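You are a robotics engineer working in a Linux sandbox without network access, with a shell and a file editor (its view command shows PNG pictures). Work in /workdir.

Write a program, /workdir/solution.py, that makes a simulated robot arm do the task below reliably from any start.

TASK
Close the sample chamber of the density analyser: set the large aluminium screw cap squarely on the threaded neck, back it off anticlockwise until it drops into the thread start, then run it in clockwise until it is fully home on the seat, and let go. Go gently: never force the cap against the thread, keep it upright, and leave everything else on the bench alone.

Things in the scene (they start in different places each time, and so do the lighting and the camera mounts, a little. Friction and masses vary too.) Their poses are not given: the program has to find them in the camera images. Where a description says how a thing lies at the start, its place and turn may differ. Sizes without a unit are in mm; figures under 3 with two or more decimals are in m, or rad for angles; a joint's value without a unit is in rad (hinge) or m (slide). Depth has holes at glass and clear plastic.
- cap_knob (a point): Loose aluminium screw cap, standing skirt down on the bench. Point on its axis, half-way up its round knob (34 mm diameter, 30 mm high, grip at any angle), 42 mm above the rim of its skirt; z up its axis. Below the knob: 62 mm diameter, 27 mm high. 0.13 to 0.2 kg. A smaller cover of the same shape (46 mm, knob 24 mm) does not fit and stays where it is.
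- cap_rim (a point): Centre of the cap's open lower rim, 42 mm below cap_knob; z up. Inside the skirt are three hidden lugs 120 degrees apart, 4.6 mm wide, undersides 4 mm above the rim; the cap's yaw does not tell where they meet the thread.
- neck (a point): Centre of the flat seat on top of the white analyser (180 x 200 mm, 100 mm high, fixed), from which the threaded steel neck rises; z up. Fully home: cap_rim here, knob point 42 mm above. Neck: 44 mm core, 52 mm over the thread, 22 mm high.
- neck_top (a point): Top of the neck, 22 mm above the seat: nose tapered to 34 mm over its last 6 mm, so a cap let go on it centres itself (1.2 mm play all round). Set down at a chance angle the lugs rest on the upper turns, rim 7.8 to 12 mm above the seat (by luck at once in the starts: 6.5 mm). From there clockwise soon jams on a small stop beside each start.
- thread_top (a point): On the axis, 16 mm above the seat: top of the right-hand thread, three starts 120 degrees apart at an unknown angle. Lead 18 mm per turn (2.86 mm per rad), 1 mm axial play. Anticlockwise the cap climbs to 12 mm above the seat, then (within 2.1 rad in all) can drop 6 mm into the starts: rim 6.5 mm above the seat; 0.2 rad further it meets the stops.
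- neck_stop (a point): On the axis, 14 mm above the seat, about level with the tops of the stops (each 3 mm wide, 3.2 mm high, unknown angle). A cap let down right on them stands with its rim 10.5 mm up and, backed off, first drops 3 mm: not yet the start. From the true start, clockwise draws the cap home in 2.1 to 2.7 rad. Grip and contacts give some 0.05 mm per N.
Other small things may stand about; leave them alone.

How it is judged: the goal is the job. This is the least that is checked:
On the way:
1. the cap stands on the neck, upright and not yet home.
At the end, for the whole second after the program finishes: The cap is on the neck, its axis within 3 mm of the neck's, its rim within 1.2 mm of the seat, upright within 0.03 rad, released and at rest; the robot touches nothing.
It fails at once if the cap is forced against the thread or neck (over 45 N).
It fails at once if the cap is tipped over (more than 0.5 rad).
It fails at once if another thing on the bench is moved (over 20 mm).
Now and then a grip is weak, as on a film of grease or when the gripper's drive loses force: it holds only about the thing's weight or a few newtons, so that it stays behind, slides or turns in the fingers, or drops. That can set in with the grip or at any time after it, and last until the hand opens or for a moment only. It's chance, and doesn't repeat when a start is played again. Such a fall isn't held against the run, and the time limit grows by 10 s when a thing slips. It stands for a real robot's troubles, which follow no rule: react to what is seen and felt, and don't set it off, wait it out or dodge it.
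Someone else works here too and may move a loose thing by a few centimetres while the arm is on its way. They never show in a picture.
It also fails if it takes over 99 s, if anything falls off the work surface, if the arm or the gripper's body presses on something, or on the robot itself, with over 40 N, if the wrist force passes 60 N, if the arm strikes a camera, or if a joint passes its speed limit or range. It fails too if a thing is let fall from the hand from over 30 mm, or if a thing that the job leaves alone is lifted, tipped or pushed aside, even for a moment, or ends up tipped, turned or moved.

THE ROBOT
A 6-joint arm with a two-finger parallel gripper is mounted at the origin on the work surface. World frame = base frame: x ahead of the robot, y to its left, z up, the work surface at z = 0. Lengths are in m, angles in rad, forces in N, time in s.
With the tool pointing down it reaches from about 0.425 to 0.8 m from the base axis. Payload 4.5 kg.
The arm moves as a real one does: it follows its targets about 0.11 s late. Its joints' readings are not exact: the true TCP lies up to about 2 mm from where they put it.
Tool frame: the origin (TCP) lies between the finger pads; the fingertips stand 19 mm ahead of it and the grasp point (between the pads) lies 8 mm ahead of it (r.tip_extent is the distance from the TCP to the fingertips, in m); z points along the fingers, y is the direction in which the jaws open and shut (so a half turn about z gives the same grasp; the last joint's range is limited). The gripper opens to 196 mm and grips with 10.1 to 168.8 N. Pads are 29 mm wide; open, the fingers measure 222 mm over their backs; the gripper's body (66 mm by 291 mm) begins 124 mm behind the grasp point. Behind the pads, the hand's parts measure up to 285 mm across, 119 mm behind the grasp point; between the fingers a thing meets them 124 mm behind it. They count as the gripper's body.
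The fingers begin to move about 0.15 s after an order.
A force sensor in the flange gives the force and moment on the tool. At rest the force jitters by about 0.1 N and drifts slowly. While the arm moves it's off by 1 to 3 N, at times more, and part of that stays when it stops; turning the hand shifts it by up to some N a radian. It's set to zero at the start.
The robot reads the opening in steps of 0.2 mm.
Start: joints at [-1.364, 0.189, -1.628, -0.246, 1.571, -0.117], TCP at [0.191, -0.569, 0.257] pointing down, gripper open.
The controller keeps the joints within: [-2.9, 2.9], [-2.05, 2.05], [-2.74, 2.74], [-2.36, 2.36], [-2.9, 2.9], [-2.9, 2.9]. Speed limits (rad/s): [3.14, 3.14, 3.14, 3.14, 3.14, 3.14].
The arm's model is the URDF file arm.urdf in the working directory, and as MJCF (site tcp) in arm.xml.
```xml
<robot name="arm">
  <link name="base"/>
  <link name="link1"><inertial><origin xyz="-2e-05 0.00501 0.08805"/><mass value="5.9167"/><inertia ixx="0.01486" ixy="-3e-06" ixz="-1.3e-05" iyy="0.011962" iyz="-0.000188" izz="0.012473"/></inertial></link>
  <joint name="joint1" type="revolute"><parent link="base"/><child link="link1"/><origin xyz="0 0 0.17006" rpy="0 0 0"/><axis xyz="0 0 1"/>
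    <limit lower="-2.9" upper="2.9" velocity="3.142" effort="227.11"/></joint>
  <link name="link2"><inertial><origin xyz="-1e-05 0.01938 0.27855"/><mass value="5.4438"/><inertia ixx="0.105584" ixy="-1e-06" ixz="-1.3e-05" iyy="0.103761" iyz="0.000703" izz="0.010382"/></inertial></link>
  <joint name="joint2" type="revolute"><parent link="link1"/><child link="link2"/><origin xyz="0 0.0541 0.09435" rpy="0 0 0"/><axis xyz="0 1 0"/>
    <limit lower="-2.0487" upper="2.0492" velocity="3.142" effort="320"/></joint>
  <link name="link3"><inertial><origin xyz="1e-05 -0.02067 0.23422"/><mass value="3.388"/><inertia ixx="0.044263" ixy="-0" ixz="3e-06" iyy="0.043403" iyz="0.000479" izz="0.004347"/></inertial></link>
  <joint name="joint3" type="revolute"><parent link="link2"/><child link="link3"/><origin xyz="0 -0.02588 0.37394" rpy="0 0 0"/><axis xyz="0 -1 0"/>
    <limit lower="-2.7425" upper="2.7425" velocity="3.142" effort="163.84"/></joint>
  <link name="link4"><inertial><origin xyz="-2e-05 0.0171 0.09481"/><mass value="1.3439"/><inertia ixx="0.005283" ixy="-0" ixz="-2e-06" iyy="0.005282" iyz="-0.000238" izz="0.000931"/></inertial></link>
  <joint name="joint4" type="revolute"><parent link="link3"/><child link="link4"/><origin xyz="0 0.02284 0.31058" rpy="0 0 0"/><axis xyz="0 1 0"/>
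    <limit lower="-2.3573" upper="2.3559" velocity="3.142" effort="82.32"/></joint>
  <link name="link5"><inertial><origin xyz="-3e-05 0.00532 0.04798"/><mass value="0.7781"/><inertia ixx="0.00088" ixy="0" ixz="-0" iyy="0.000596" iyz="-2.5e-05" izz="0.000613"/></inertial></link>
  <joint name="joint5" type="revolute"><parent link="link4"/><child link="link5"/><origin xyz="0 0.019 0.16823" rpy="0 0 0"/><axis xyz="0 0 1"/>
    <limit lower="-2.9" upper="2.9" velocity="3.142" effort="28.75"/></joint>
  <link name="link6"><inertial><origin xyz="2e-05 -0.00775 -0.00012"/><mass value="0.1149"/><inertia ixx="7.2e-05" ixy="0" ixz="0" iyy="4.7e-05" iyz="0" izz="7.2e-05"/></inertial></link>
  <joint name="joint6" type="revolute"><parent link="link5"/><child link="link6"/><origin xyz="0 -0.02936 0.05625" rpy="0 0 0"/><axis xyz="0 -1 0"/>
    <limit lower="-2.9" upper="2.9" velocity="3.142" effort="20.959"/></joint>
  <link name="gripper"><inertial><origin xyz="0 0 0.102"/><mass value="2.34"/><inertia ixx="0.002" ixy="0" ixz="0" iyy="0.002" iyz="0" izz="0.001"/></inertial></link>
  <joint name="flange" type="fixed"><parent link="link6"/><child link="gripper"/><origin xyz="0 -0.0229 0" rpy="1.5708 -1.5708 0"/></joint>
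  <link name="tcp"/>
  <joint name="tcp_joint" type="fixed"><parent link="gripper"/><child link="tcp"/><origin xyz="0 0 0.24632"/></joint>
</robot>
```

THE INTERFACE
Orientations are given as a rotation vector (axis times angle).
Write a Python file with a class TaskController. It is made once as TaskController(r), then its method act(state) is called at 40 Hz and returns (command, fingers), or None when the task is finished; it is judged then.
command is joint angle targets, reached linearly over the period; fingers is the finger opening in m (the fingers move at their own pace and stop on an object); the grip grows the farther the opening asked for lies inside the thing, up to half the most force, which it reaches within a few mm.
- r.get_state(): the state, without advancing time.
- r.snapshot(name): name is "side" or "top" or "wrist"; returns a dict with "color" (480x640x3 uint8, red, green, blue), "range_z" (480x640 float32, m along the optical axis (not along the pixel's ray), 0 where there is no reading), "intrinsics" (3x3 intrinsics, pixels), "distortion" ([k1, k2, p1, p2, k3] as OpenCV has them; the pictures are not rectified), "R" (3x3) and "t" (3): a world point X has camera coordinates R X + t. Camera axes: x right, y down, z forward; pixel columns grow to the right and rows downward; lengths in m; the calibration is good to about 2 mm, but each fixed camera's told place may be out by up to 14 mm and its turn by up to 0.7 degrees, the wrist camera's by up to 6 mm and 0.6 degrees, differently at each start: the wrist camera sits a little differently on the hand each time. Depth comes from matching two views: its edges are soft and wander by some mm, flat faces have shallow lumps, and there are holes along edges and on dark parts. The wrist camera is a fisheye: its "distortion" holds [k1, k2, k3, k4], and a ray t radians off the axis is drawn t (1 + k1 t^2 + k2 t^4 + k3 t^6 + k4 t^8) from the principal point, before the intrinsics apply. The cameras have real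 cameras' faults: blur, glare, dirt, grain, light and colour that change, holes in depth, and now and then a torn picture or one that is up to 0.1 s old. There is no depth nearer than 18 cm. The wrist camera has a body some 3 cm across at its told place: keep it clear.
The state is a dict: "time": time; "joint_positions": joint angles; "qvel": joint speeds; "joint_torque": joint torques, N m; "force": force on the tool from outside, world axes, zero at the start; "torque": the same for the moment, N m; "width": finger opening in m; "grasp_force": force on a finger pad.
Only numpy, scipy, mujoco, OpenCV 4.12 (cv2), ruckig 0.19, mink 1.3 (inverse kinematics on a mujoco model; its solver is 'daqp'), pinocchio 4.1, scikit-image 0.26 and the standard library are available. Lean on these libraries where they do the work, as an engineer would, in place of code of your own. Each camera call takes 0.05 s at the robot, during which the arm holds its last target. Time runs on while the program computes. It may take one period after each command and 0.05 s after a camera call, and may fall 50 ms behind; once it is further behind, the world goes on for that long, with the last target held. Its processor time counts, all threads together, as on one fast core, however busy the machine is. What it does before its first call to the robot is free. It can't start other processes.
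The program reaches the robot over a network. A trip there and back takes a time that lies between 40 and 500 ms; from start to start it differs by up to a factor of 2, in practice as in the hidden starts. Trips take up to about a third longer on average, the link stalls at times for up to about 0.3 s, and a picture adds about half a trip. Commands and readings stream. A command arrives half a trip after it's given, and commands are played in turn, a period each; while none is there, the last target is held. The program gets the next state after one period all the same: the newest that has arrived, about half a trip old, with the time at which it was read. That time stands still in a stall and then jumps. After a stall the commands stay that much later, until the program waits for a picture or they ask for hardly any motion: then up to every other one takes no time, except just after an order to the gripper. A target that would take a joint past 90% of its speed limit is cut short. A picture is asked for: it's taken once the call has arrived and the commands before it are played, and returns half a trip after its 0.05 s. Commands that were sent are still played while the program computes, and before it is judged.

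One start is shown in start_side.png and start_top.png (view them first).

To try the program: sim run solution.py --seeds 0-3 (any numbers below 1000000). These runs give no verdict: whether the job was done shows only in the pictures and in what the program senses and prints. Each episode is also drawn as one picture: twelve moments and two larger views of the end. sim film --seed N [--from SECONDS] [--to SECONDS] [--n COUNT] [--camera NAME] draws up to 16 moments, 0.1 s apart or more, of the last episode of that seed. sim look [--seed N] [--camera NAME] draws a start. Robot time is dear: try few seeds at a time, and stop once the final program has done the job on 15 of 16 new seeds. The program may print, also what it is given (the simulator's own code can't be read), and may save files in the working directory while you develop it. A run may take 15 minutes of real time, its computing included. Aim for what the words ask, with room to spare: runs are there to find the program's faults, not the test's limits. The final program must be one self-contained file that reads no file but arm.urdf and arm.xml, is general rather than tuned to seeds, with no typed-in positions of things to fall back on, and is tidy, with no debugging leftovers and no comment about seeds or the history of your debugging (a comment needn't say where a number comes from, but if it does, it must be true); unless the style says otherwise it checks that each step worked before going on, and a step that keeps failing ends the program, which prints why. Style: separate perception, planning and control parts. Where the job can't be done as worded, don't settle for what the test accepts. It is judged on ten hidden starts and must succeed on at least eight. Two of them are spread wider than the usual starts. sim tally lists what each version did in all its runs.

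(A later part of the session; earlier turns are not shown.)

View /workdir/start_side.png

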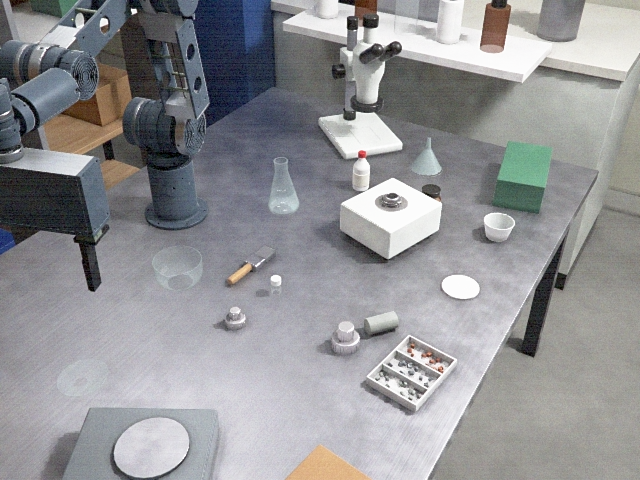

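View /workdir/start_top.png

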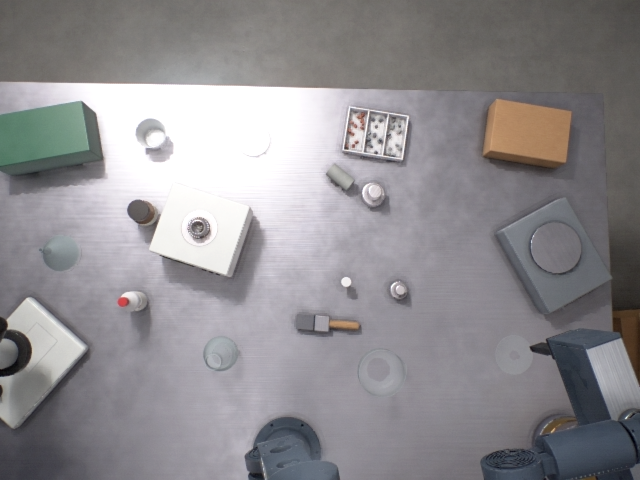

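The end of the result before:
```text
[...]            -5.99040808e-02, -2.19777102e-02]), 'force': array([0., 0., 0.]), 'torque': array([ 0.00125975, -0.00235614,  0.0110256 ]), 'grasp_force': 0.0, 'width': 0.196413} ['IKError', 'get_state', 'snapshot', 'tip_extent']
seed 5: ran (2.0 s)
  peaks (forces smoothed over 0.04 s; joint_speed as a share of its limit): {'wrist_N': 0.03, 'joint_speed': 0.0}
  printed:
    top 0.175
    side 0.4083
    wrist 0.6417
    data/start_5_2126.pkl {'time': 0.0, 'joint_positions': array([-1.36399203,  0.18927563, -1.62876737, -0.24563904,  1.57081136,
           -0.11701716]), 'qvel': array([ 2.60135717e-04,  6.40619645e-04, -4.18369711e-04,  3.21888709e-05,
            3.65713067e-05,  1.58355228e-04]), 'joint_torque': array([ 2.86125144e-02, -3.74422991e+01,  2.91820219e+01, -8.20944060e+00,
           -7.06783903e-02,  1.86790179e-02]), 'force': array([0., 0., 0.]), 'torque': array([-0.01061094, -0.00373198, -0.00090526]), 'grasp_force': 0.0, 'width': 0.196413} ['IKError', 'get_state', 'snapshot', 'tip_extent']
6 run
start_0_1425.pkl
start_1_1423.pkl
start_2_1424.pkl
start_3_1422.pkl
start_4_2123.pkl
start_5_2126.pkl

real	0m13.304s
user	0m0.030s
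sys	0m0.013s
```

```bash
cd /workdir; cat > v0.py <<'E'
import pickle,glob,numpy as np,cv2,mujoco
np.set_printoptions(precision=4,suppress=True)
m=mujoco.MjModel.from_xml_path('arm.xml');D=mujoco.MjData(m)
def cloud(s):
    uv=np.stack(np.meshgrid(np.arange(640.),np.arange(480.)),-1).reshape(-1,1,2)
    d=np.array(s['distortion'],float);K=np.array(s['intrinsics'])
    n=(cv2.fisheye.undistortPoints(uv,K,d) if len(d)==4 else cv2.undistortPoints(uv,K,d)).reshape(480,640,2)
    z=s['range_z'];P=np.dstack([n*z[...,None],z]);W=(P-s['t'])@s['R'];W[z==0]=np.nan;return W
rows=[]
for f in sorted(glob.glob('data/start*')):
    d=pickle.load(open(f,'rb'))
    D.qpos[:]=d['st']['joint_positions'];mujoco.mj_kinematics(m,D)
    Rt=D.site_xmat[0].reshape(3,3);p=D.site_xpos[0]
    if not rows:
      print(Rt,p)
      for n in('top','side','wrist'):
        s=d[n];print(n,s.keys(),s['intrinsics'],s['distortion'],-s['R'].T@s['t'],s['R'])
    s=d['wrist'];print('wrist in tool',Rt.T@(-s['R'].T@s['t']-p),(s['R']@Rt).ravel(),s['intrinsics'].ravel(),s['distortion'])
    r=[]
    for n in('top','side','wrist'):
        W=cloud(d[n]);h=np.nan_to_num(W[...,2],nan=-1)
        c=cv2.applyColorMap(np.clip((h+.02)/.16*255,0,255).astype('u1'),cv2.COLORMAP_TURBO);c[h==-1]=0;r.append(c)
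    rows.append(np.hstack(r))
cv2.imwrite('pics/m.png',np.vstack(rows[:3]))
E
python3 v0.py
```

View /workdir/pics/m.png

```text
[[ 0.3182 -0.948  -0.0003]
 [-0.948  -0.3182  0.0016]
 [-0.0016 -0.0002 -1.    ]] [ 0.1908 -0.5684  0.2567]
top dict_keys(['color', 'range_z', 'intrinsics', 'distortion', 'R', 't']) [[509.1   0.  317.3]
 [  0.  509.1 246.6]
 [  0.    0.    1. ]] [-0.0003  0.      0.      0.      0.    ] [ 0.4013 -0.0502  1.3235] [[ 0.0237 -0.9997 -0.0033]
 [-0.997  -0.0234 -0.0741]
 [ 0.074   0.005  -0.9972]]
side dict_keys(['color', 'range_z', 'intrinsics', 'distortion', 'R', 't']) [[707.3   0.  329. ]
 [  0.  707.3 248.4]
 [  0.    0.    1. ]] [0.0956 0.     0.     0.     0.    ] [ 1.1811 -1.2103  1.0834] [[ 0.8602  0.51    0.0044]
 [ 0.3074 -0.5116 -0.8024]
 [-0.4069  0.6915 -0.5968]]
wrist dict_keys(['color', 'range_z', 'intrinsics', 'distortion', 'R', 't']) [[299.088   0.    316.976]
 [  0.    299.176 273.46 ]
 [  0.      0.      1.   ]] [-0.0229  0.0008 -0.0012 -0.0002] [ 0.2112 -0.649   0.4822] [[-0.9483 -0.3172  0.0007]
 [-0.3085  0.9228  0.2309]
 [-0.0739  0.2187 -0.973 ]]
wrist in tool [ 0.0825  0.0063 -0.2256] [-0.001   1.     -0.0009 -0.9734 -0.0012 -0.2293 -0.2293  0.0006  0.9734] [299.088   0.    316.976   0.    299.176 273.46    0.      0.      1.   ] [-0.0229  0.0008 -0.0012 -0.0002]
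wrist in tool [ 0.0825  0.0063 -0.2256] [-0.001   1.     -0.0009 -0.9734 -0.0012 -0.2293 -0.2293  0.0006  0.9734] [299.088   0.    316.976   0.    299.176 273.46    0.      0.      1.   ] [-0.0229  0.0008 -0.0012 -0.0002]
wrist in tool [ 0.0825  0.0063 -0.2256] [-0.001   1.     -0.0009 -0.9734 -0.0012 -0.2293 -0.2293  0.0006  0.9734] [299.088   0.    316.976   0.    299.176 273.46    0.      0.      1.   ] [-0.0229  0.0008 -0.0012 -0.0002]
wrist in tool [ 0.0825  0.0063 -0.2256] [-0.001   1.     -0.0009 -0.9734 -0.0012 -0.2293 -0.2293  0.0006  0.9734] [299.088   0.    316.976   0.    299.176 273.46    0.      0.      1.   ] [-0.0229  0.0008 -0.0012 -0.0002]
wrist in tool [ 0.0825  0.0063 -0.2256] [-0.001   1.     -0.0009 -0.9734 -0.0012 -0.2293 -0.2293  0.0006  0.9734] [299.088   0.    316.976   0.    299.176 273.46    0.      0.      1.   ] [-0.0229  0.0008 -0.0012 -0.0002]
wrist in tool [ 0.0825  0.0063 -0.2256] [-0.001   1.     -0.0009 -0.9734 -0.0012 -0.2293 -0.2293  0.0006  0.9734] [299.088   0.    316.976   0.    299.176 273.46    0.      0.      1.   ] [-0.0229  0.0008 -0.0012 -0.0002]
```

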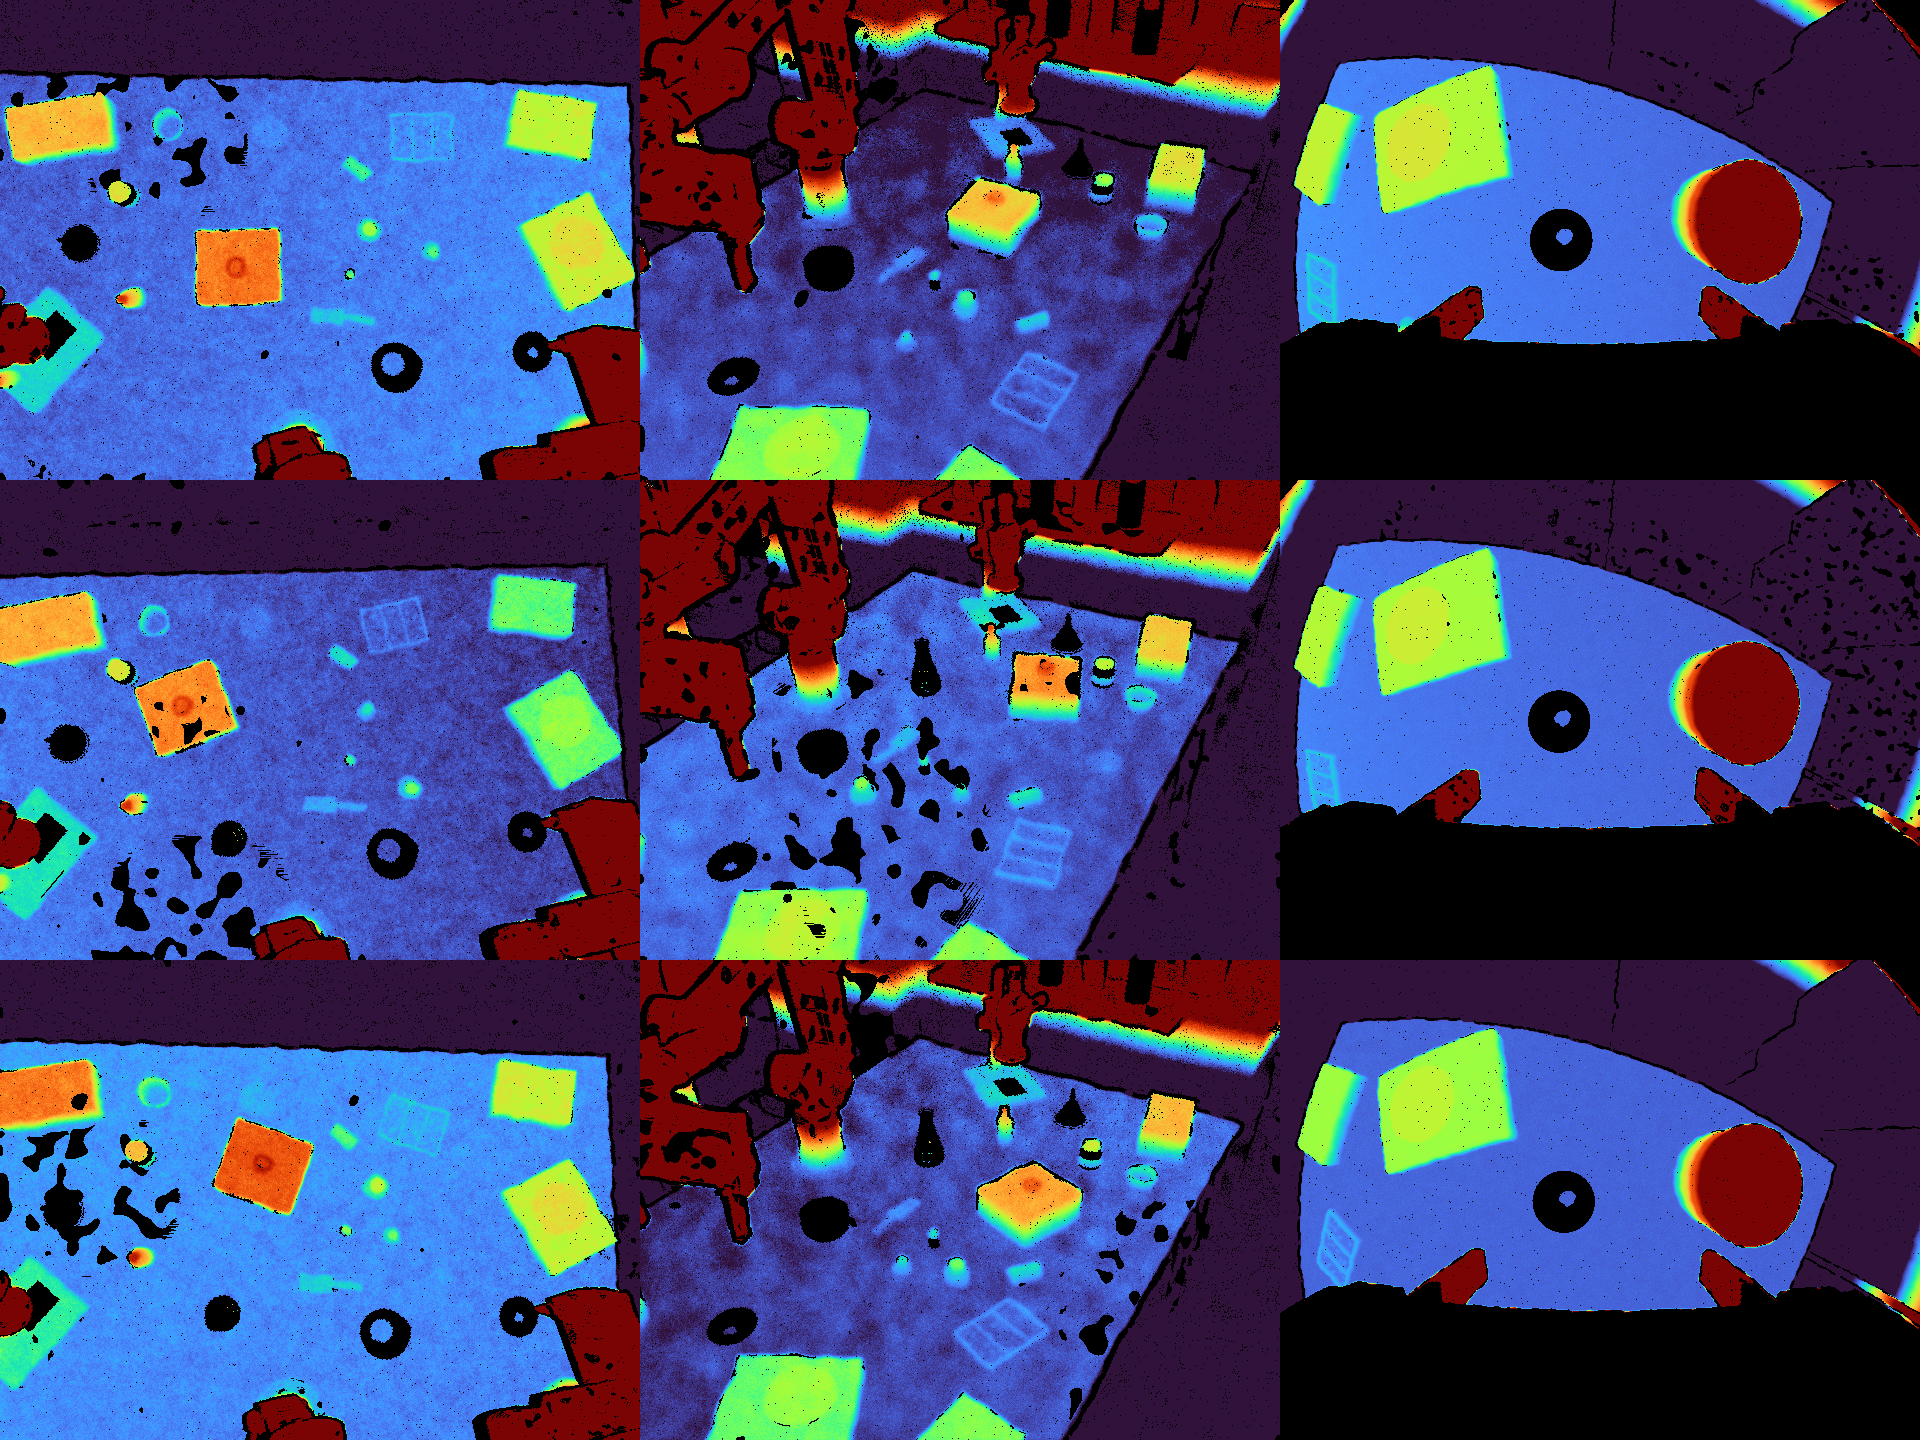

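```bash
cd /workdir; cat > base.py <<'E'
import numpy as np, cv2, mujoco, mink
from ruckig import Ruckig, InputParameter, Trajectory
from scipy import ndimage
DT=0.025
_R={}
def cloud(s,step=1):
    K=np.array(s['intrinsics']);d=np.array(s['distortion'],float)
    key=(K.tobytes(),d.tobytes())
    if key not in _R:
        uv=np.stack(np.meshgrid(np.arange(640.),np.arange(480.)),-1).reshape(-1,1,2)
        _R[key]=(cv2.fisheye.undistortPoints(uv,K,d) if len(d)==4 else cv2.undistortPoints(uv,K,d)).reshape(480,640,2)
    n=_R[key];z=s['range_z'];P=np.dstack([n*z[...,None],z]);W=(P-s['t'])@s['R'];W[z==0]=np.nan;return W
def level(P):
    P=P[np.isfinite(P[...,2])];P=P[(P[:,0]>.2)&(P[:,0]<1)&(abs(P[:,1])<.7)]
    Q=P[::7];A=np.c_[Q[:,:2],np.ones(len(Q))];c=np.zeros(3)
    for tol in(.035,.015,.008,.005):
        k=abs(Q[:,2]-A@c)<tol;c=np.linalg.lstsq(A[k],Q[k,2],rcond=None)[0]
    P[:,2]-=P[:,:2]@c[:2]+c[2];return P
def hmap(P,c=.004):
    i=((P[:,0]-.2)/c).astype(int);j=((P[:,1]+.7)/c).astype(int);sh=(int(.8/c)+1,int(1.4/c)+1)
    n=np.bincount(i*sh[1]+j,minlength=sh[0]*sh[1]);s=np.bincount(i*sh[1]+j,P[:,2],sh[0]*sh[1])
    return np.where(n>0,s/np.maximum(n,1),np.nan).reshape(sh)
def match(H,f,R,c=.004):
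    g=np.arange(-int(R/c),int(R/c)+1)*c;r=np.hypot(g[:,None],g);T=f(r).astype('f4');M=(r<=R).astype('f4')
    V=np.isfinite(H).astype('f4');H=np.nan_to_num(H).astype('f4');F=lambda a,k:cv2.filter2D(a,-1,k,borderType=0)
    n=F(V,M);e=(F(H*H,M)-2*F(H,T*M)+F(V,T*T*M))/np.maximum(n,1);e[n<.4*M.sum()]=1
    out=[]
    for _ in range(3):
        i,j=np.unravel_index(e.argmin(),e.shape);out.append((.2+(i+.5)*c,-.7+(j+.5)*c,float(np.sqrt(max(e[i,j],0)))));e[max(i-12,0):i+12,max(j-12,0):j+12]=1
    return out
def coarse(top):
    H=hmap(level(cloud(top)))
    return match(H,lambda r:np.where(r<.017,.057,np.where(r<.031,.027,0)),.045),match(H,lambda r:np.where(r<.024,.118,.1),.08)
class Arm:
    def __init__(s,r):
        s.r=r;s.m=mujoco.MjModel.from_xml_path('arm.xml');s.cfg=mink.Configuration(s.m);s.d=mujoco.MjData(s.m)
        s.task=mink.FrameTask('tcp','site',1.,1.);s.log=[]
    def begin(s,st):
        s.q=np.array(st['joint_positions']);s.cfg.update(s.q);s.pose=s.fk(s.q);s.f=st['width']
    def fk(s,q):
        s.d.qpos[:]=q;mujoco.mj_kinematics(s.m,s.d);return np.r_[s.d.site_xpos[0],q[0]-q[5]]
    def step(s,p):
        s.pose=np.array(p);c,n=np.cos(p[3]),np.sin(p[3])
        s.task.set_target(mink.SE3.from_rotation_and_translation(mink.SO3.from_matrix(np.array([[c,n,0],[n,-c,0],[0,0,-1.]])),s.pose[:3]))
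        for _ in range(2): s.cfg.integrate_inplace(mink.solve_ik(s.cfg,[s.task],1.,'daqp',1e-9,limits=[]),1.)
        s.q=s.cfg.q.copy();yield s.q,s.f
        st=s.st;s.log.append(np.r_[st['time'],s.pose,s.fk(st['joint_positions']),st['force'],st['torque'],st['width'],st['grasp_force'],s.f])
    def move(s,p,v=.5,w=2.2):
        i=InputParameter(4);i.current_position=s.pose;i.target_position=p;i.max_velocity=[v,v,v,w];i.max_acceleration=[1.2,1.2,1.2,6];i.max_jerk=[6,6,6,30]
        t=Trajectory(4);Ruckig(4).calculate(i,t)
        for k in np.arange(DT,t.duration+DT,DT): yield from s.step(t.at_time(min(k,t.duration))[0])
    def wait(s,T):
        for _ in range(int(T/DT)): yield from s.step(s.pose)
E
cat base.py > probe1.py; cat >> probe1.py <<'E'
import pickle,os
class TaskController:
    def __init__(s,r): s.r=r;s.a=Arm(r);s.g=s.run()
    def act(s,st): s.a.st=st;return next(s.g,None)
    def run(s):
        a=s.a;a.begin(a.st);S={}
        S['top']=s.r.snapshot('top');S['side']=s.r.snapshot('side')
        cap,nk=coarse(S['top']);print(cap,nk)
        a.f=.08
        for nm,(x,y,_),z in(('cap',cap[0],.105),('neck',nk[0],.165)):
            b=np.arctan2(y,x)
            if nm=='neck': yield from a.move([*a.pose[:2],.2,a.pose[3]])
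            yield from a.move([x,y,.2,b])
            for k,dy in enumerate((0,1.5708,-1.5708)):
                yield from a.move([x,y,z,b+dy]);yield from a.wait(.4)
                S[nm+str(k)]=s.r.snapshot('wrist');S[nm+str(k)]['st']=s.r.get_state()
        S['log']=np.array(a.log)
        pickle.dump(S,open(f'data/p1_{os.getpid()}.pkl','wb'));print(os.getpid())
E
python3 -c "
from base import *
import pickle,glob
for f in sorted(glob.glob('data/start*')): print(np.round(coarse(pickle.load(open(f,'rb'))['top']),3).tolist())"
```

```text
[[[0.546, -0.174, 0.006], [0.738, 0.298, 0.011], [0.738, 0.178, 0.013]], [[0.438, 0.15, 0.004], [0.782, 0.698, 0.015], [0.794, 0.634, 0.016]]]
[[[0.35, -0.27, 0.007], [0.25, 0.17, 0.014], [0.218, 0.302, 0.014]], [[0.558, 0.282, 0.003], [0.574, 0.33, 0.012], [0.774, 0.698, 0.016]]]
[[[0.582, -0.214, 0.008], [0.67, 0.566, 0.011], [0.67, 0.654, 0.012]], [[0.618, 0.074, 0.003], [0.794, 0.698, 0.015], [0.666, 0.094, 0.015]]]
[[[0.246, 0.35, 0.006], [0.59, -0.334, 0.008], [0.282, 0.43, 0.011]], [[0.566, 0.038, 0.004], [0.814, 0.598, 0.016], [0.794, 0.698, 0.016]]]
[[[0.482, -0.342, 0.007], [0.69, -0.134, 0.015], [0.246, 0.154, 0.015]], [[0.566, 0.158, 0.003], [0.574, 0.206, 0.013], [0.798, 0.61, 0.015]]]
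[[[0.47, -0.202, 0.008], [0.398, 0.578, 0.012], [0.218, -0.274, 0.014]], [[0.494, 0.106, 0.004], [0.786, 0.698, 0.016], [0.802, 0.59, 0.017]]]
```

```bash
cd /workdir; sim run probe1.py --seeds 1-3; cat > v1.py <<'E'
from base import *
import pickle,glob
rows=[]
for f in sorted(glob.glob('data/p1*')):
    d=pickle.load(open(f,'rb'));r=[];r2=[]
    for n in('cap0','cap1','neck0','neck1'):
        s=d[n];h=np.nan_to_num(cloud(s)[...,2],nan=-1);o=.09 if n[0]=='n' else -.005
        c=cv2.applyColorMap(np.clip((h-o)/(.04 if n[0]=='n' else .07)*255,0,255).astype('u1'),cv2.COLORMAP_TURBO);c[h==-1]=0
        g=lambda a:cv2.resize(a[215:335,230:390],None,fx=3,fy=3,interpolation=cv2.INTER_CUBIC)
        r.append(g(s['color'][...,::-1]));r2.append(g(c))
    rows+=[np.hstack(r),np.hstack(r2)]
cv2.imwrite('pics/m.png',np.vstack(rows))
E
python3 v1.py
```

View /workdir/pics/m.png

```text
seed 1: ran (16.85 s, 0.06 s of it while the program computed)
  peaks (forces smoothed over 0.04 s; joint_speed as a share of its limit): {'wrist_N': 3.23, 'joint_speed': 0.7}
  printed:
    [(np.float64(0.35), np.float64(-0.26999999999999996), 0.007176567334681749), (np.float64(0.25), np.float64(0.17000000000000004), 0.013634058646857738), (np.float64(0.21800000000000003), np.float64(0.30200000000000005), 0.014369059354066849)] [(np.float64(0.558), np.float64(0.28200000000000003), 0.0032897500786930323), (np.float64(0.5740000000000001), np.float64(0.33000000000000007), 0.012495173141360283), (np.float64(0.774), np.float64(0.6980000000000002), 0.015535568818449974)]
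    2570
seed 2: ran (16.94 s, 0.05 s of it while the program computed)
  peaks (forces smoothed over 0.04 s; joint_speed as a share of its limit): {'wrist_N': 4.05, 'joint_speed': 0.7}; upsets: ['cap was moved 19 mm at 1.6 s']
  printed:
    [(np.float64(0.5820000000000001), np.float64(-0.21399999999999997), 0.007929939776659012), (np.float64(0.67), np.float64(0.5660000000000001), 0.01143631525337696), (np.float64(0.67), np.float64(0.6540000000000001), 0.012191284447908401)] [(np.float64(0.618), np.float64(0.07400000000000007), 0.0032307934015989304), (np.float64(0.794), np.float64(0.6980000000000002), 0.015323450788855553), (np.float64(0.666), np.float64(0.09400000000000008), 0.015439840964972973)]
    2573
seed 3: ran (17.32 s)
  peaks (forces smoothed over 0.04 s; joint_speed as a share of its limit): {'wrist_N': 4.03, 'joint_speed': 0.7}; upsets: ['cap was moved 25 mm at 1.4 s']
  printed:
    [(np.float64(0.546), np.float64(-0.17399999999999993), 0.006408097688108683), (np.float64(0.738), np.float64(0.29800000000000004), 0.011376539245247841), (np.float64(0.738), np.float64(0.17800000000000005), 0.012904671020805836)] [(np.float64(0.43800000000000006), np.float64(0.15000000000000002), 0.0035508943255990744), (np.float64(0.782), np.float64(0.6980000000000002), 0.014756526798009872), (np.float64(0.794), np.float64(0.6340000000000001), 0.015825597569346428)]
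    2574
seed 1 drawn, picture: /workdir/pics/film_9_1.png
seed 2 drawn, picture: /workdir/pics/film_9_2.png
seed 3 drawn, picture: /workdir/pics/film_9_3.png
3 run
```

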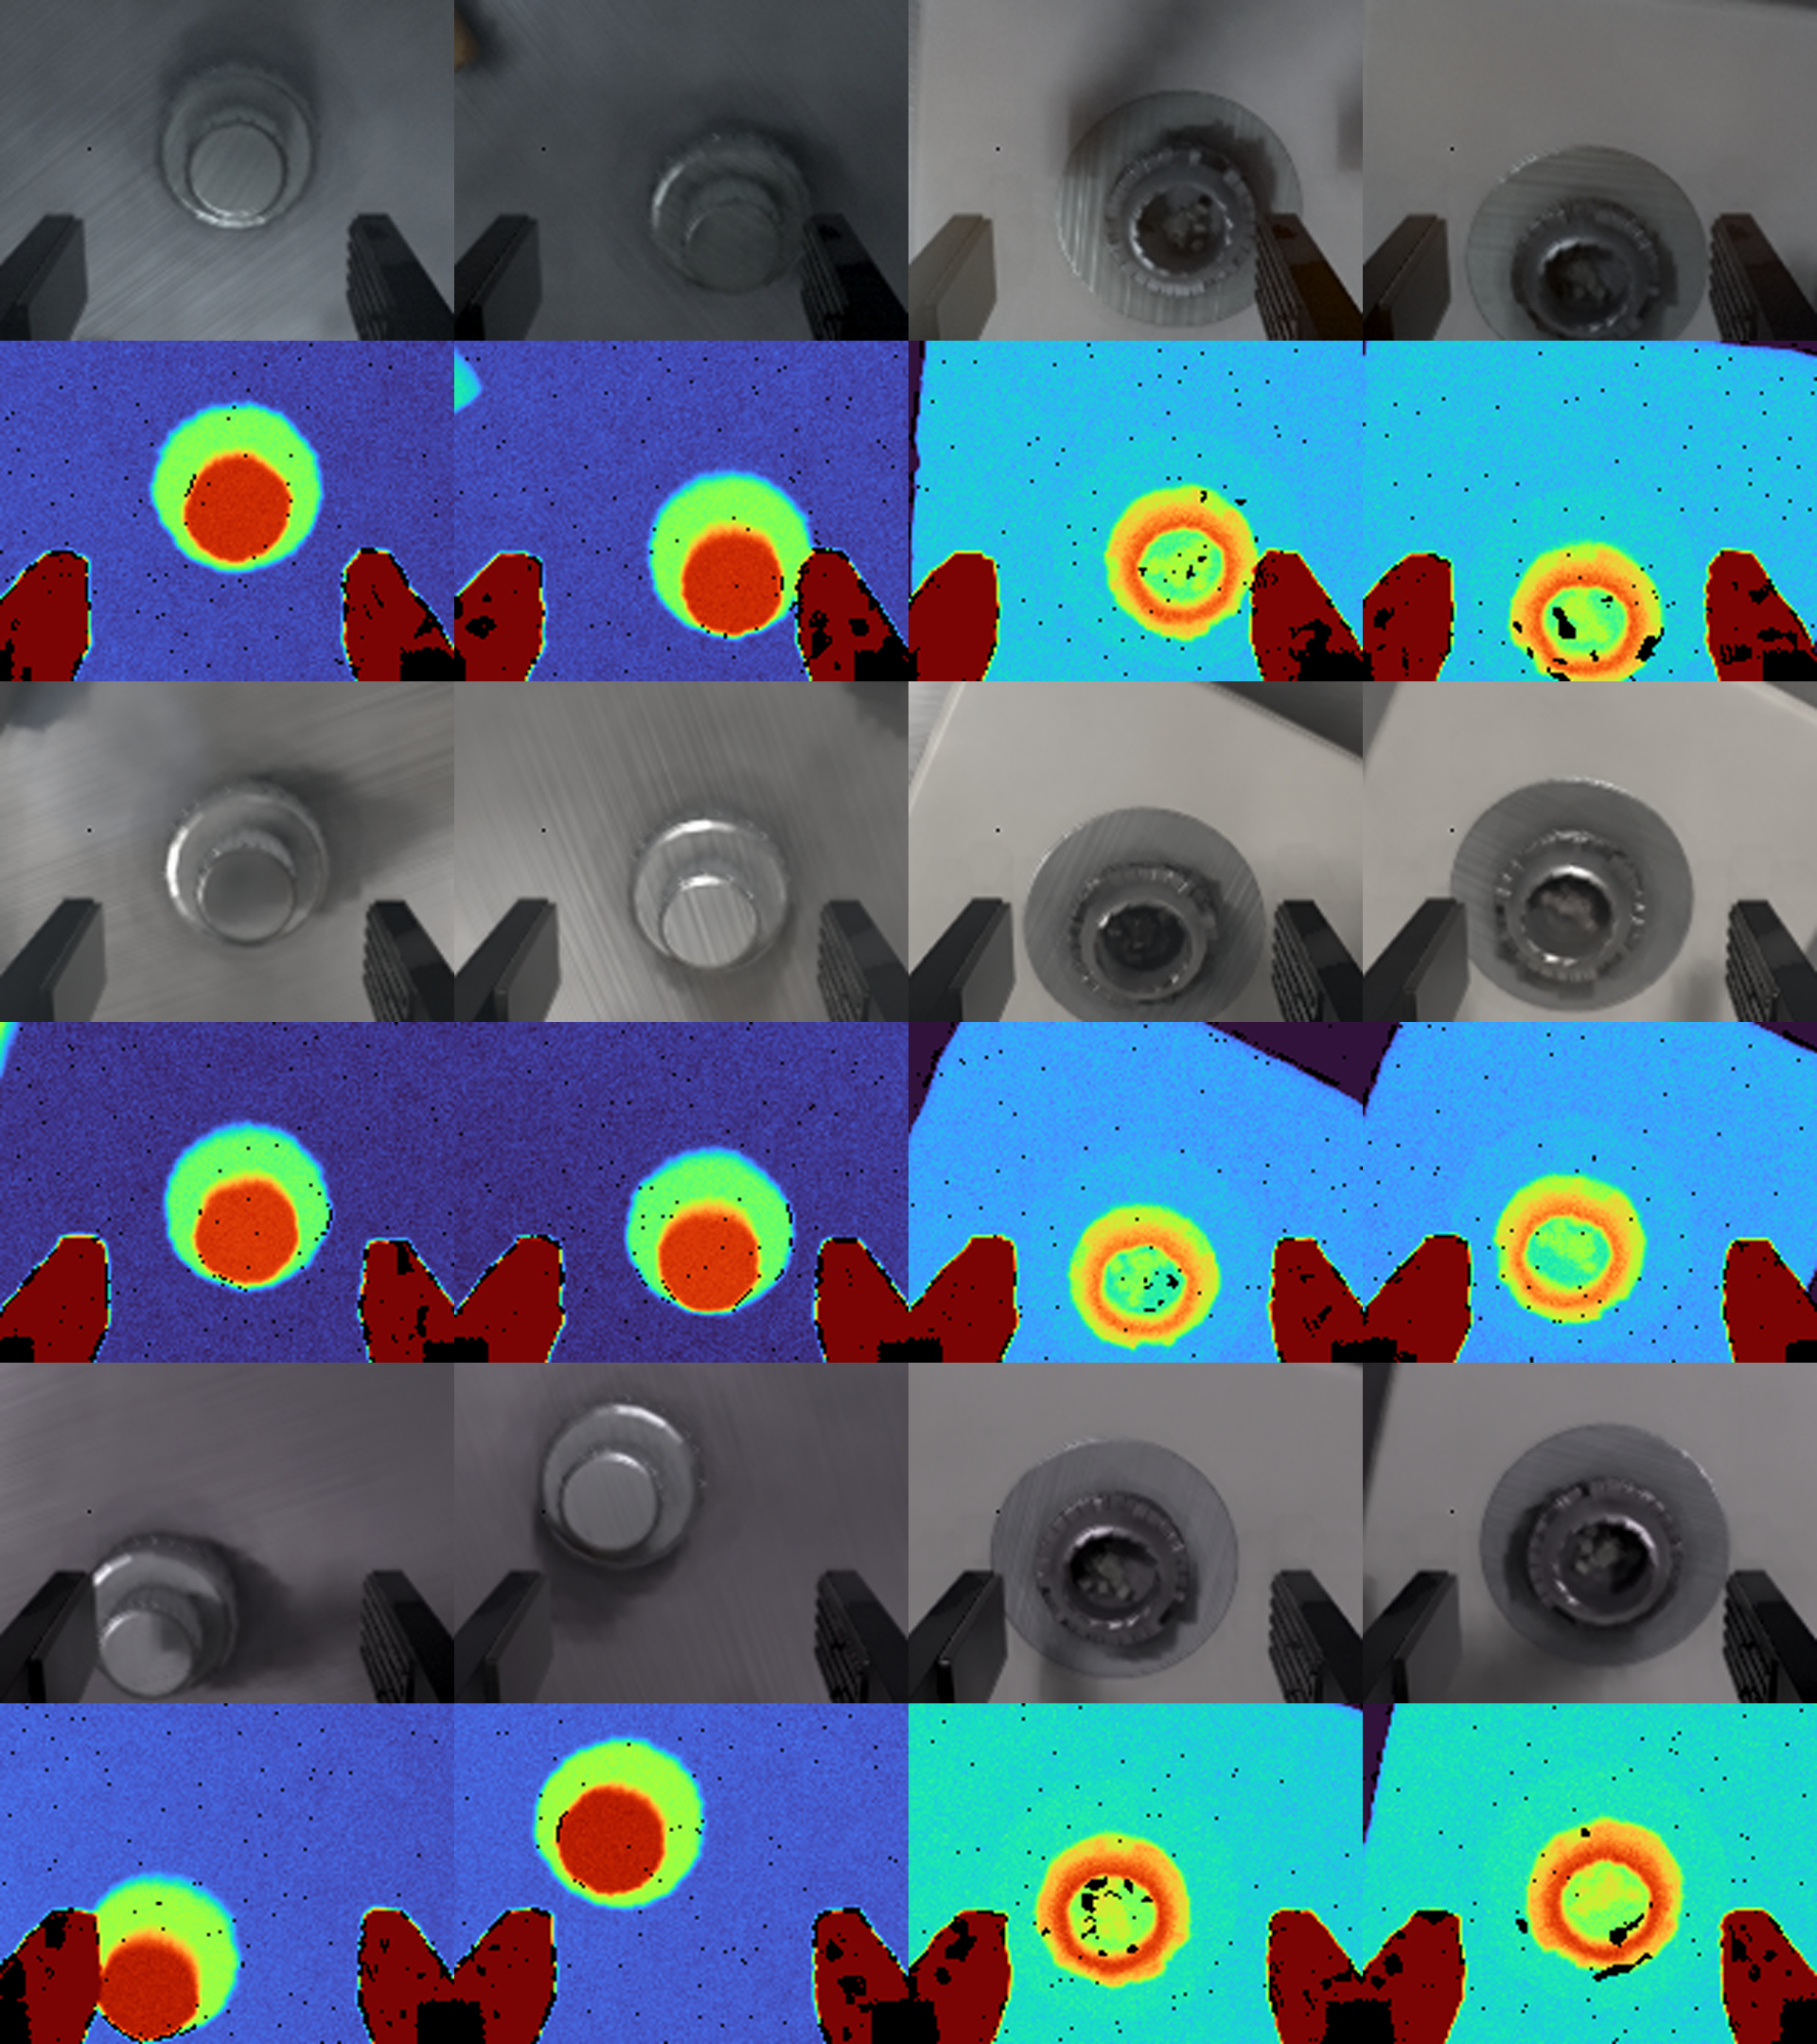

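```bash
cd /workdir; cat > v2.py <<'E'
from base import *
import pickle,glob
from scipy.optimize import least_squares
np.set_printoptions(precision=2,suppress=True,linewidth=200)
def plane(P):
    A=np.c_[P[:,:2],np.ones(len(P))];c=np.array([0,0,np.median(P[:,2])])
    for tol in(.004,.002,.0012):
        k=abs(P[:,2]-A@c)<tol;c=np.linalg.lstsq(A[k],P[k,2],rcond=None)[0]
    return c
def proj(s,X):
    return cv2.fisheye.projectPoints((X@s['R'].T+s['t']).reshape(-1,1,3),np.zeros(3),np.zeros(3),np.array(s['intrinsics']),np.array(s['distortion']))[0].reshape(-1,2)
def disc(s,c,pl):
    g=cv2.GaussianBlur(np.log(s['color'].astype('f4').mean(2)+5),(0,0),.7)
    a=np.linspace(0,2*np.pi,120,endpoint=False);r=np.arange(.034,.05,.0002);u=np.c_[np.cos(a),np.sin(a)]
    X=c+u[:,None]*r[:,None];X=np.dstack([X,X@pl[:2]+pl[2]]);uv=proj(s,X.reshape(-1,3)).reshape(120,-1,2).astype('f4')
    I=ndimage.map_coordinates(g,[uv[...,1],uv[...,0]],order=3);G=ndimage.gaussian_filter1d(I,2,axis=1,order=1);k=G.argmax(1);E=c+u*r[k][:,None]
    f=least_squares(lambda p:np.hypot(*(E-p[:2]).T)-p[2],[*c,np.median(r[k])],loss='cauchy',f_scale=.0003,x_scale=.001)
    return f.x,np.mean(abs(f.fun)<.0005)
for f in sorted(glob.glob('data/p1*')):
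    d=pickle.load(open(f,'rb'));a=Arm(None);print(f)
    for nm in('cap','neck'):
        O=[];Y=[]
        for k in range(3):
            s=d[nm+str(k)];p=a.fk(s['st']['joint_positions']);W=cloud(s);P=W[np.isfinite(W[...,2])];r=np.hypot(*(P[:,:2]-p[:2]).T)
            pl=plane(P[(r<.085)&(r>.05)]);P=P[r<.07];h=P[:,2]-P[:,:2]@pl[:2]-pl[2];Y.append(p[3])
            if nm=='cap':
                K=(h>.053)&(h<.061);c=P[K,:2].mean(0);r=np.hypot(*(P[:,:2]-c).T)
                S=(h>.024)&(h<.03)
                # support-function fits
                hull=cv2.convexHull((P[S,:2]*1000).astype('f4'))[:,0]/1000
                ft=least_squares(lambda q:np.hypot(*(hull-q[:2]).T)-q[2],[*c,.03],loss='cauchy',f_scale=.0005,x_scale=.001).x
                print(nm,k,'tilt mrad',pl[:2]*1e3,'z',(pl[:2]@c+pl[2])*1e3,'top',np.median(h[K&(r<.012)])*1e3,'sh',np.median(h[S])*1e3,ft[2]*1e3,(ft[:2]-c)*1e3);O.append([c,ft[:2]])
            else:
                K=(h>.012)&(h<.026);c=P[K,:2].mean(0)
                for _ in range(3):
                    K=(h>.018)&(h<.026)&(np.hypot(*(P[:,:2]-c).T)<.026);c=least_squares(lambda q:np.hypot(*(P[K,:2]-q[:2]).T)-q[2],[*c,.018],x_scale=.001).x[:2]
                r=np.hypot(*(P[:,:2]-c).T);ft,q=disc(s,c,pl)
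                print(nm,k,'tilt',pl[:2]*1e3,'z',(pl[:2]@c+pl[2])*1e3,'seat',np.median(h[(r>.031)&(r<.038)])*1e3,'top',np.percentile(h[K],90)*1e3,ft[2]*1e3,q,(ft[:2]-c)*1e3);O.append([c,ft[:2]])
        O=np.array(O)
        A=np.vstack([np.c_[np.eye(2),[[np.cos(y),-np.sin(y)],[np.sin(y),np.cos(y)]]] for y in Y])
        for j in range(2):
            x=np.linalg.lstsq(A,O[:,j].ravel(),rcond=None)[0];print('   ',x*1e3,'res',(A@x-O[:,j].ravel())*1e3)
    L=d['log'];still=np.r_[False,np.all(np.diff(L[:,1:5],axis=0)==0,1)];ends=np.where(still[:-1]&~still[1:])[0]
    for e in ends: print('   t',L[e,0],(L[e,5:9]-L[e,1:5])*1e3,(L[e+1,5:9]-L[e,1:5])*1e3,L[e+1,9:15],L[e,15]*1e3)
E
python3 v2.py; python3 -c "import matplotlib; print(matplotlib.__version__)"
```

```text
data/p1_2570.pkl
cap 0 tilt mrad [2.78 7.98] z 0.0852611208257382 top 57.29806613231145 sh 27.025220174941357 29.989243343025457 [0.05 0.26]
cap 1 tilt mrad [1.36 3.86] z 0.1620765652764704 top 57.1975453767685 sh 26.993006369361986 30.018752305162327 [-0.08 -0.93]
cap 2 tilt mrad [7.16 5.72] z 0.17536831181723703 top 57.205340063899946 sh 27.001697273474548 30.447201624043878 [0.16 1.31]
    [ 362.   -287.11   -2.63    3.69] res [ 0.29  0.38  0.05 -0.34 -0.34 -0.05]
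    [ 362.32 -286.93   -3.36    3.27] res [-0.28  0.41  0.34 -0.06 -0.06 -0.34]
neck 0 tilt [-6.29  4.51] z 100.2319848529155 seat 1.0566342635428412 top 21.864451690309046 44.47380357262343 0.5083333333333333 [-0.92 -0.39]
neck 1 tilt [-0.84 -1.53] z 100.51175325423726 seat 0.7307020156503141 top 21.64826908279624 44.48527350576169 0.7083333333333334 [ 0.21 -0.96]
neck 2 tilt [-2.17  8.39] z 100.17843376324743 seat 0.8789389690277288 top 21.831949043951337 44.29703609890851 0.7916666666666666 [-0.26  1.37]
    [567.31 265.96  -3.04   3.44] res [ 0.04 -0.12 -0.08  0.04  0.04  0.08]
    [567.35 266.08  -4.17   3.64] res [-0.09  0.06  0.07  0.02  0.02 -0.07]
   t 2.7667 [ 0.14 -0.13  0.28 -0.13] [ 0.08 -0.02  0.12 -0.04] [ 1.44  3.13  0.18  0.04 -0.01  0.06] 79.998
   t 4.6333 [ 0.01  0.    0.   -0.06] [0.   0.01 0.01 0.02] [-1.69 10.82 -0.29  0.08  0.01  0.15] 79.998
   t 7.1917 [-0.   -0.    0.    0.28] [0.   0.   0.   0.09] [-5.18 -0.4   0.16  0.01  0.04 -0.04] 79.998
   t 10.925 [ 0.14  0.02  0.3  -0.01] [ 0.09  0.01  0.15 -0.04] [1.02 9.15 0.26 0.07 0.01 0.14] 79.998
   t 12.7833 [ 0.01 -0.    0.01 -0.07] [-0.   -0.02 -0.01 -0.01] [-7.49  9.01  0.35  0.08  0.07  0.1 ] 79.998
data/p1_2573.pkl
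cap 0 tilt mrad [0.23 1.44] z -1.6686005066075622 top 57.26767769192486 sh 27.138198390385583 29.91148586778703 [-0.95  0.16]
cap 1 tilt mrad [6.54 4.58] z -1.6376087024910164 top 57.27378145319903 sh 27.058503908734398 30.421783808542603 [-0.35 -0.82]
cap 2 tilt mrad [-2.69  7.86] z -1.716809519308394 top 57.17399489861446 sh 27.054697407850043 29.709953959707853 [-0.8   1.22]
    [ 586.79 -220.01   -4.01   -1.94] res [ 0.19  0.1  -0.05 -0.14 -0.14  0.05]
    [ 586.37 -219.76   -4.76   -2.41] res [-0.13  0.    0.07  0.07  0.07 -0.07]
neck 0 tilt [-2.49  1.16] z 98.57359998174415 seat 0.8864756860471821 top 21.716410410250685 44.17136883981824 0.8416666666666667 [-1.02 -0.33]
neck 1 tilt [4.03 6.34] z 98.4168214116524 seat 1.434548786210979 top 21.935173196263086 44.065000423007284 0.725 [-0.02 -1.1 ]
neck 2 tilt [-6.89  6.45] z 98.56044730907732 seat 1.3246253025742534 top 21.886461645246694 41.09055583764551 0.19166666666666668 [-0.48 -3.83]
    [607.94  73.13  -4.66  -2.11] res [-0.   -0.01 -0.    0.    0.    0.  ]
    [607.15  71.25  -3.8   -1.85] res [ 1.07 -1.19 -1.13  0.06  0.06  1.13]
   t 2.975 [ 0.25 -0.22  0.54 -0.16] [ 0.08 -0.06  0.17 -0.06] [ 0.15  1.71  0.28  0.    0.01 -0.01] 79.998
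   t 4.8667 [ 0.02 -0.01  0.03 -0.08] [ 0.03 -0.01  0.04  0.01] [-2.48  2.61  0.25 -0.01 -0.01  0.03] 79.998
   t 7.4583 [ 0.01 -0.01  0.02  0.29] [-0.04  0.02 -0.04  0.08] [-1.36 -1.19  0.29  0.01 -0.    0.02] 79.998
   t 10.925 [ 0.16 -0.07  0.28 -0.08] [ 0.05 -0.01  0.17  0.01] [-0.09  2.22 -0.08  0.01  0.02 -0.  ] 79.998
   t 12.8167 [-0.01 -0.   -0.03 -0.07] [-0.   -0.   -0.02 -0.01] [-3.31  1.83 -0.15 -0.   -0.01  0.02] 79.998
data/p1_2574.pkl
cap 0 tilt mrad [ 0.18 10.67] z 2.6729787778758882 top 56.94557463073116 sh 26.756419587177007 30.213585637785016 [-0.99  1.04]
cap 1 tilt mrad [-3.19  4.38] z 2.538776814289509 top 57.031425641217105 sh 26.7965182523893 30.039399847184722 [-0.52 -0.56]
cap 2 tilt mrad [5.77 8.06] z 2.508090060820822 top 56.94725799380076 sh 26.857995325851284 30.892065088428804 [2.28 1.8 ]
    [ 532.02 -140.1     0.18   -0.26] res [ 0.03 -0.26 -0.14  0.12  0.12  0.14]
    [ 532.73 -139.73   -1.45    0.43] res [ 0.37  0.22 -0.07 -0.3  -0.3   0.07]
neck 0 tilt [-6.46  9.16] z 102.31810055994688 seat 1.4878793599796547 top 22.243121315900407 44.36259317802531 0.575 [-1.15 -0.15]
neck 1 tilt [-3.98  1.79] z 102.26579521077953 seat 1.1680677369539234 top 22.16089036211905 44.149060501852105 0.6416666666666667 [-0.1  -1.23]
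neck 2 tilt [ 0.66 11.49] z 102.37474009541056 seat 1.1915275103673988 top 22.156662323689908 44.352296258171556 0.7 [-0.31  1.28]
    [439.19 159.58  -0.37  -0.32] res [ 0.05  0.   -0.03 -0.03 -0.03  0.03]
    [439.06 159.59  -1.53  -0.05] res [-0.1   0.04  0.07  0.03  0.03 -0.07]
   t 3.0167 [ 0.3  -0.21  0.54 -0.15] [ 0.09 -0.04  0.17 -0.01] [-1.45  0.21 -0.23  0.01  0.03 -0.01] 79.998
   t 4.95 [ 0.01 -0.01  0.02 -0.13] [ 0.01 -0.    0.01 -0.01] [-3.41 -1.57 -0.37  0.    0.06  0.02] 79.998
   t 7.5833 [ 0.01 -0.    0.02  0.41] [ 0.02 -0.    0.01  0.09] [ 0.28 -1.03 -0.4  -0.01  0.01  0.01] 79.998
   t 11.1667 [ 0.16 -0.07  0.35 -0.14] [ 0.04 -0.01  0.09 -0.03] [-2.65 -0.28 -0.56  0.02  0.05  0.01] 79.998
   t 13.1 [ 0.   -0.01  0.01 -0.14] [ 0.   -0.    0.02 -0.02] [-2.46 -2.51 -0.2  -0.02  0.04  0.02] 79.998
Traceback (most recent call last):
  File "<string>", line 1, in <module>
    import matplotlib; print(matplotlib.__version__)
    ^^^^^^^^^^^^^^^^^
ModuleNotFoundError: No module named 'matplotlib'
```

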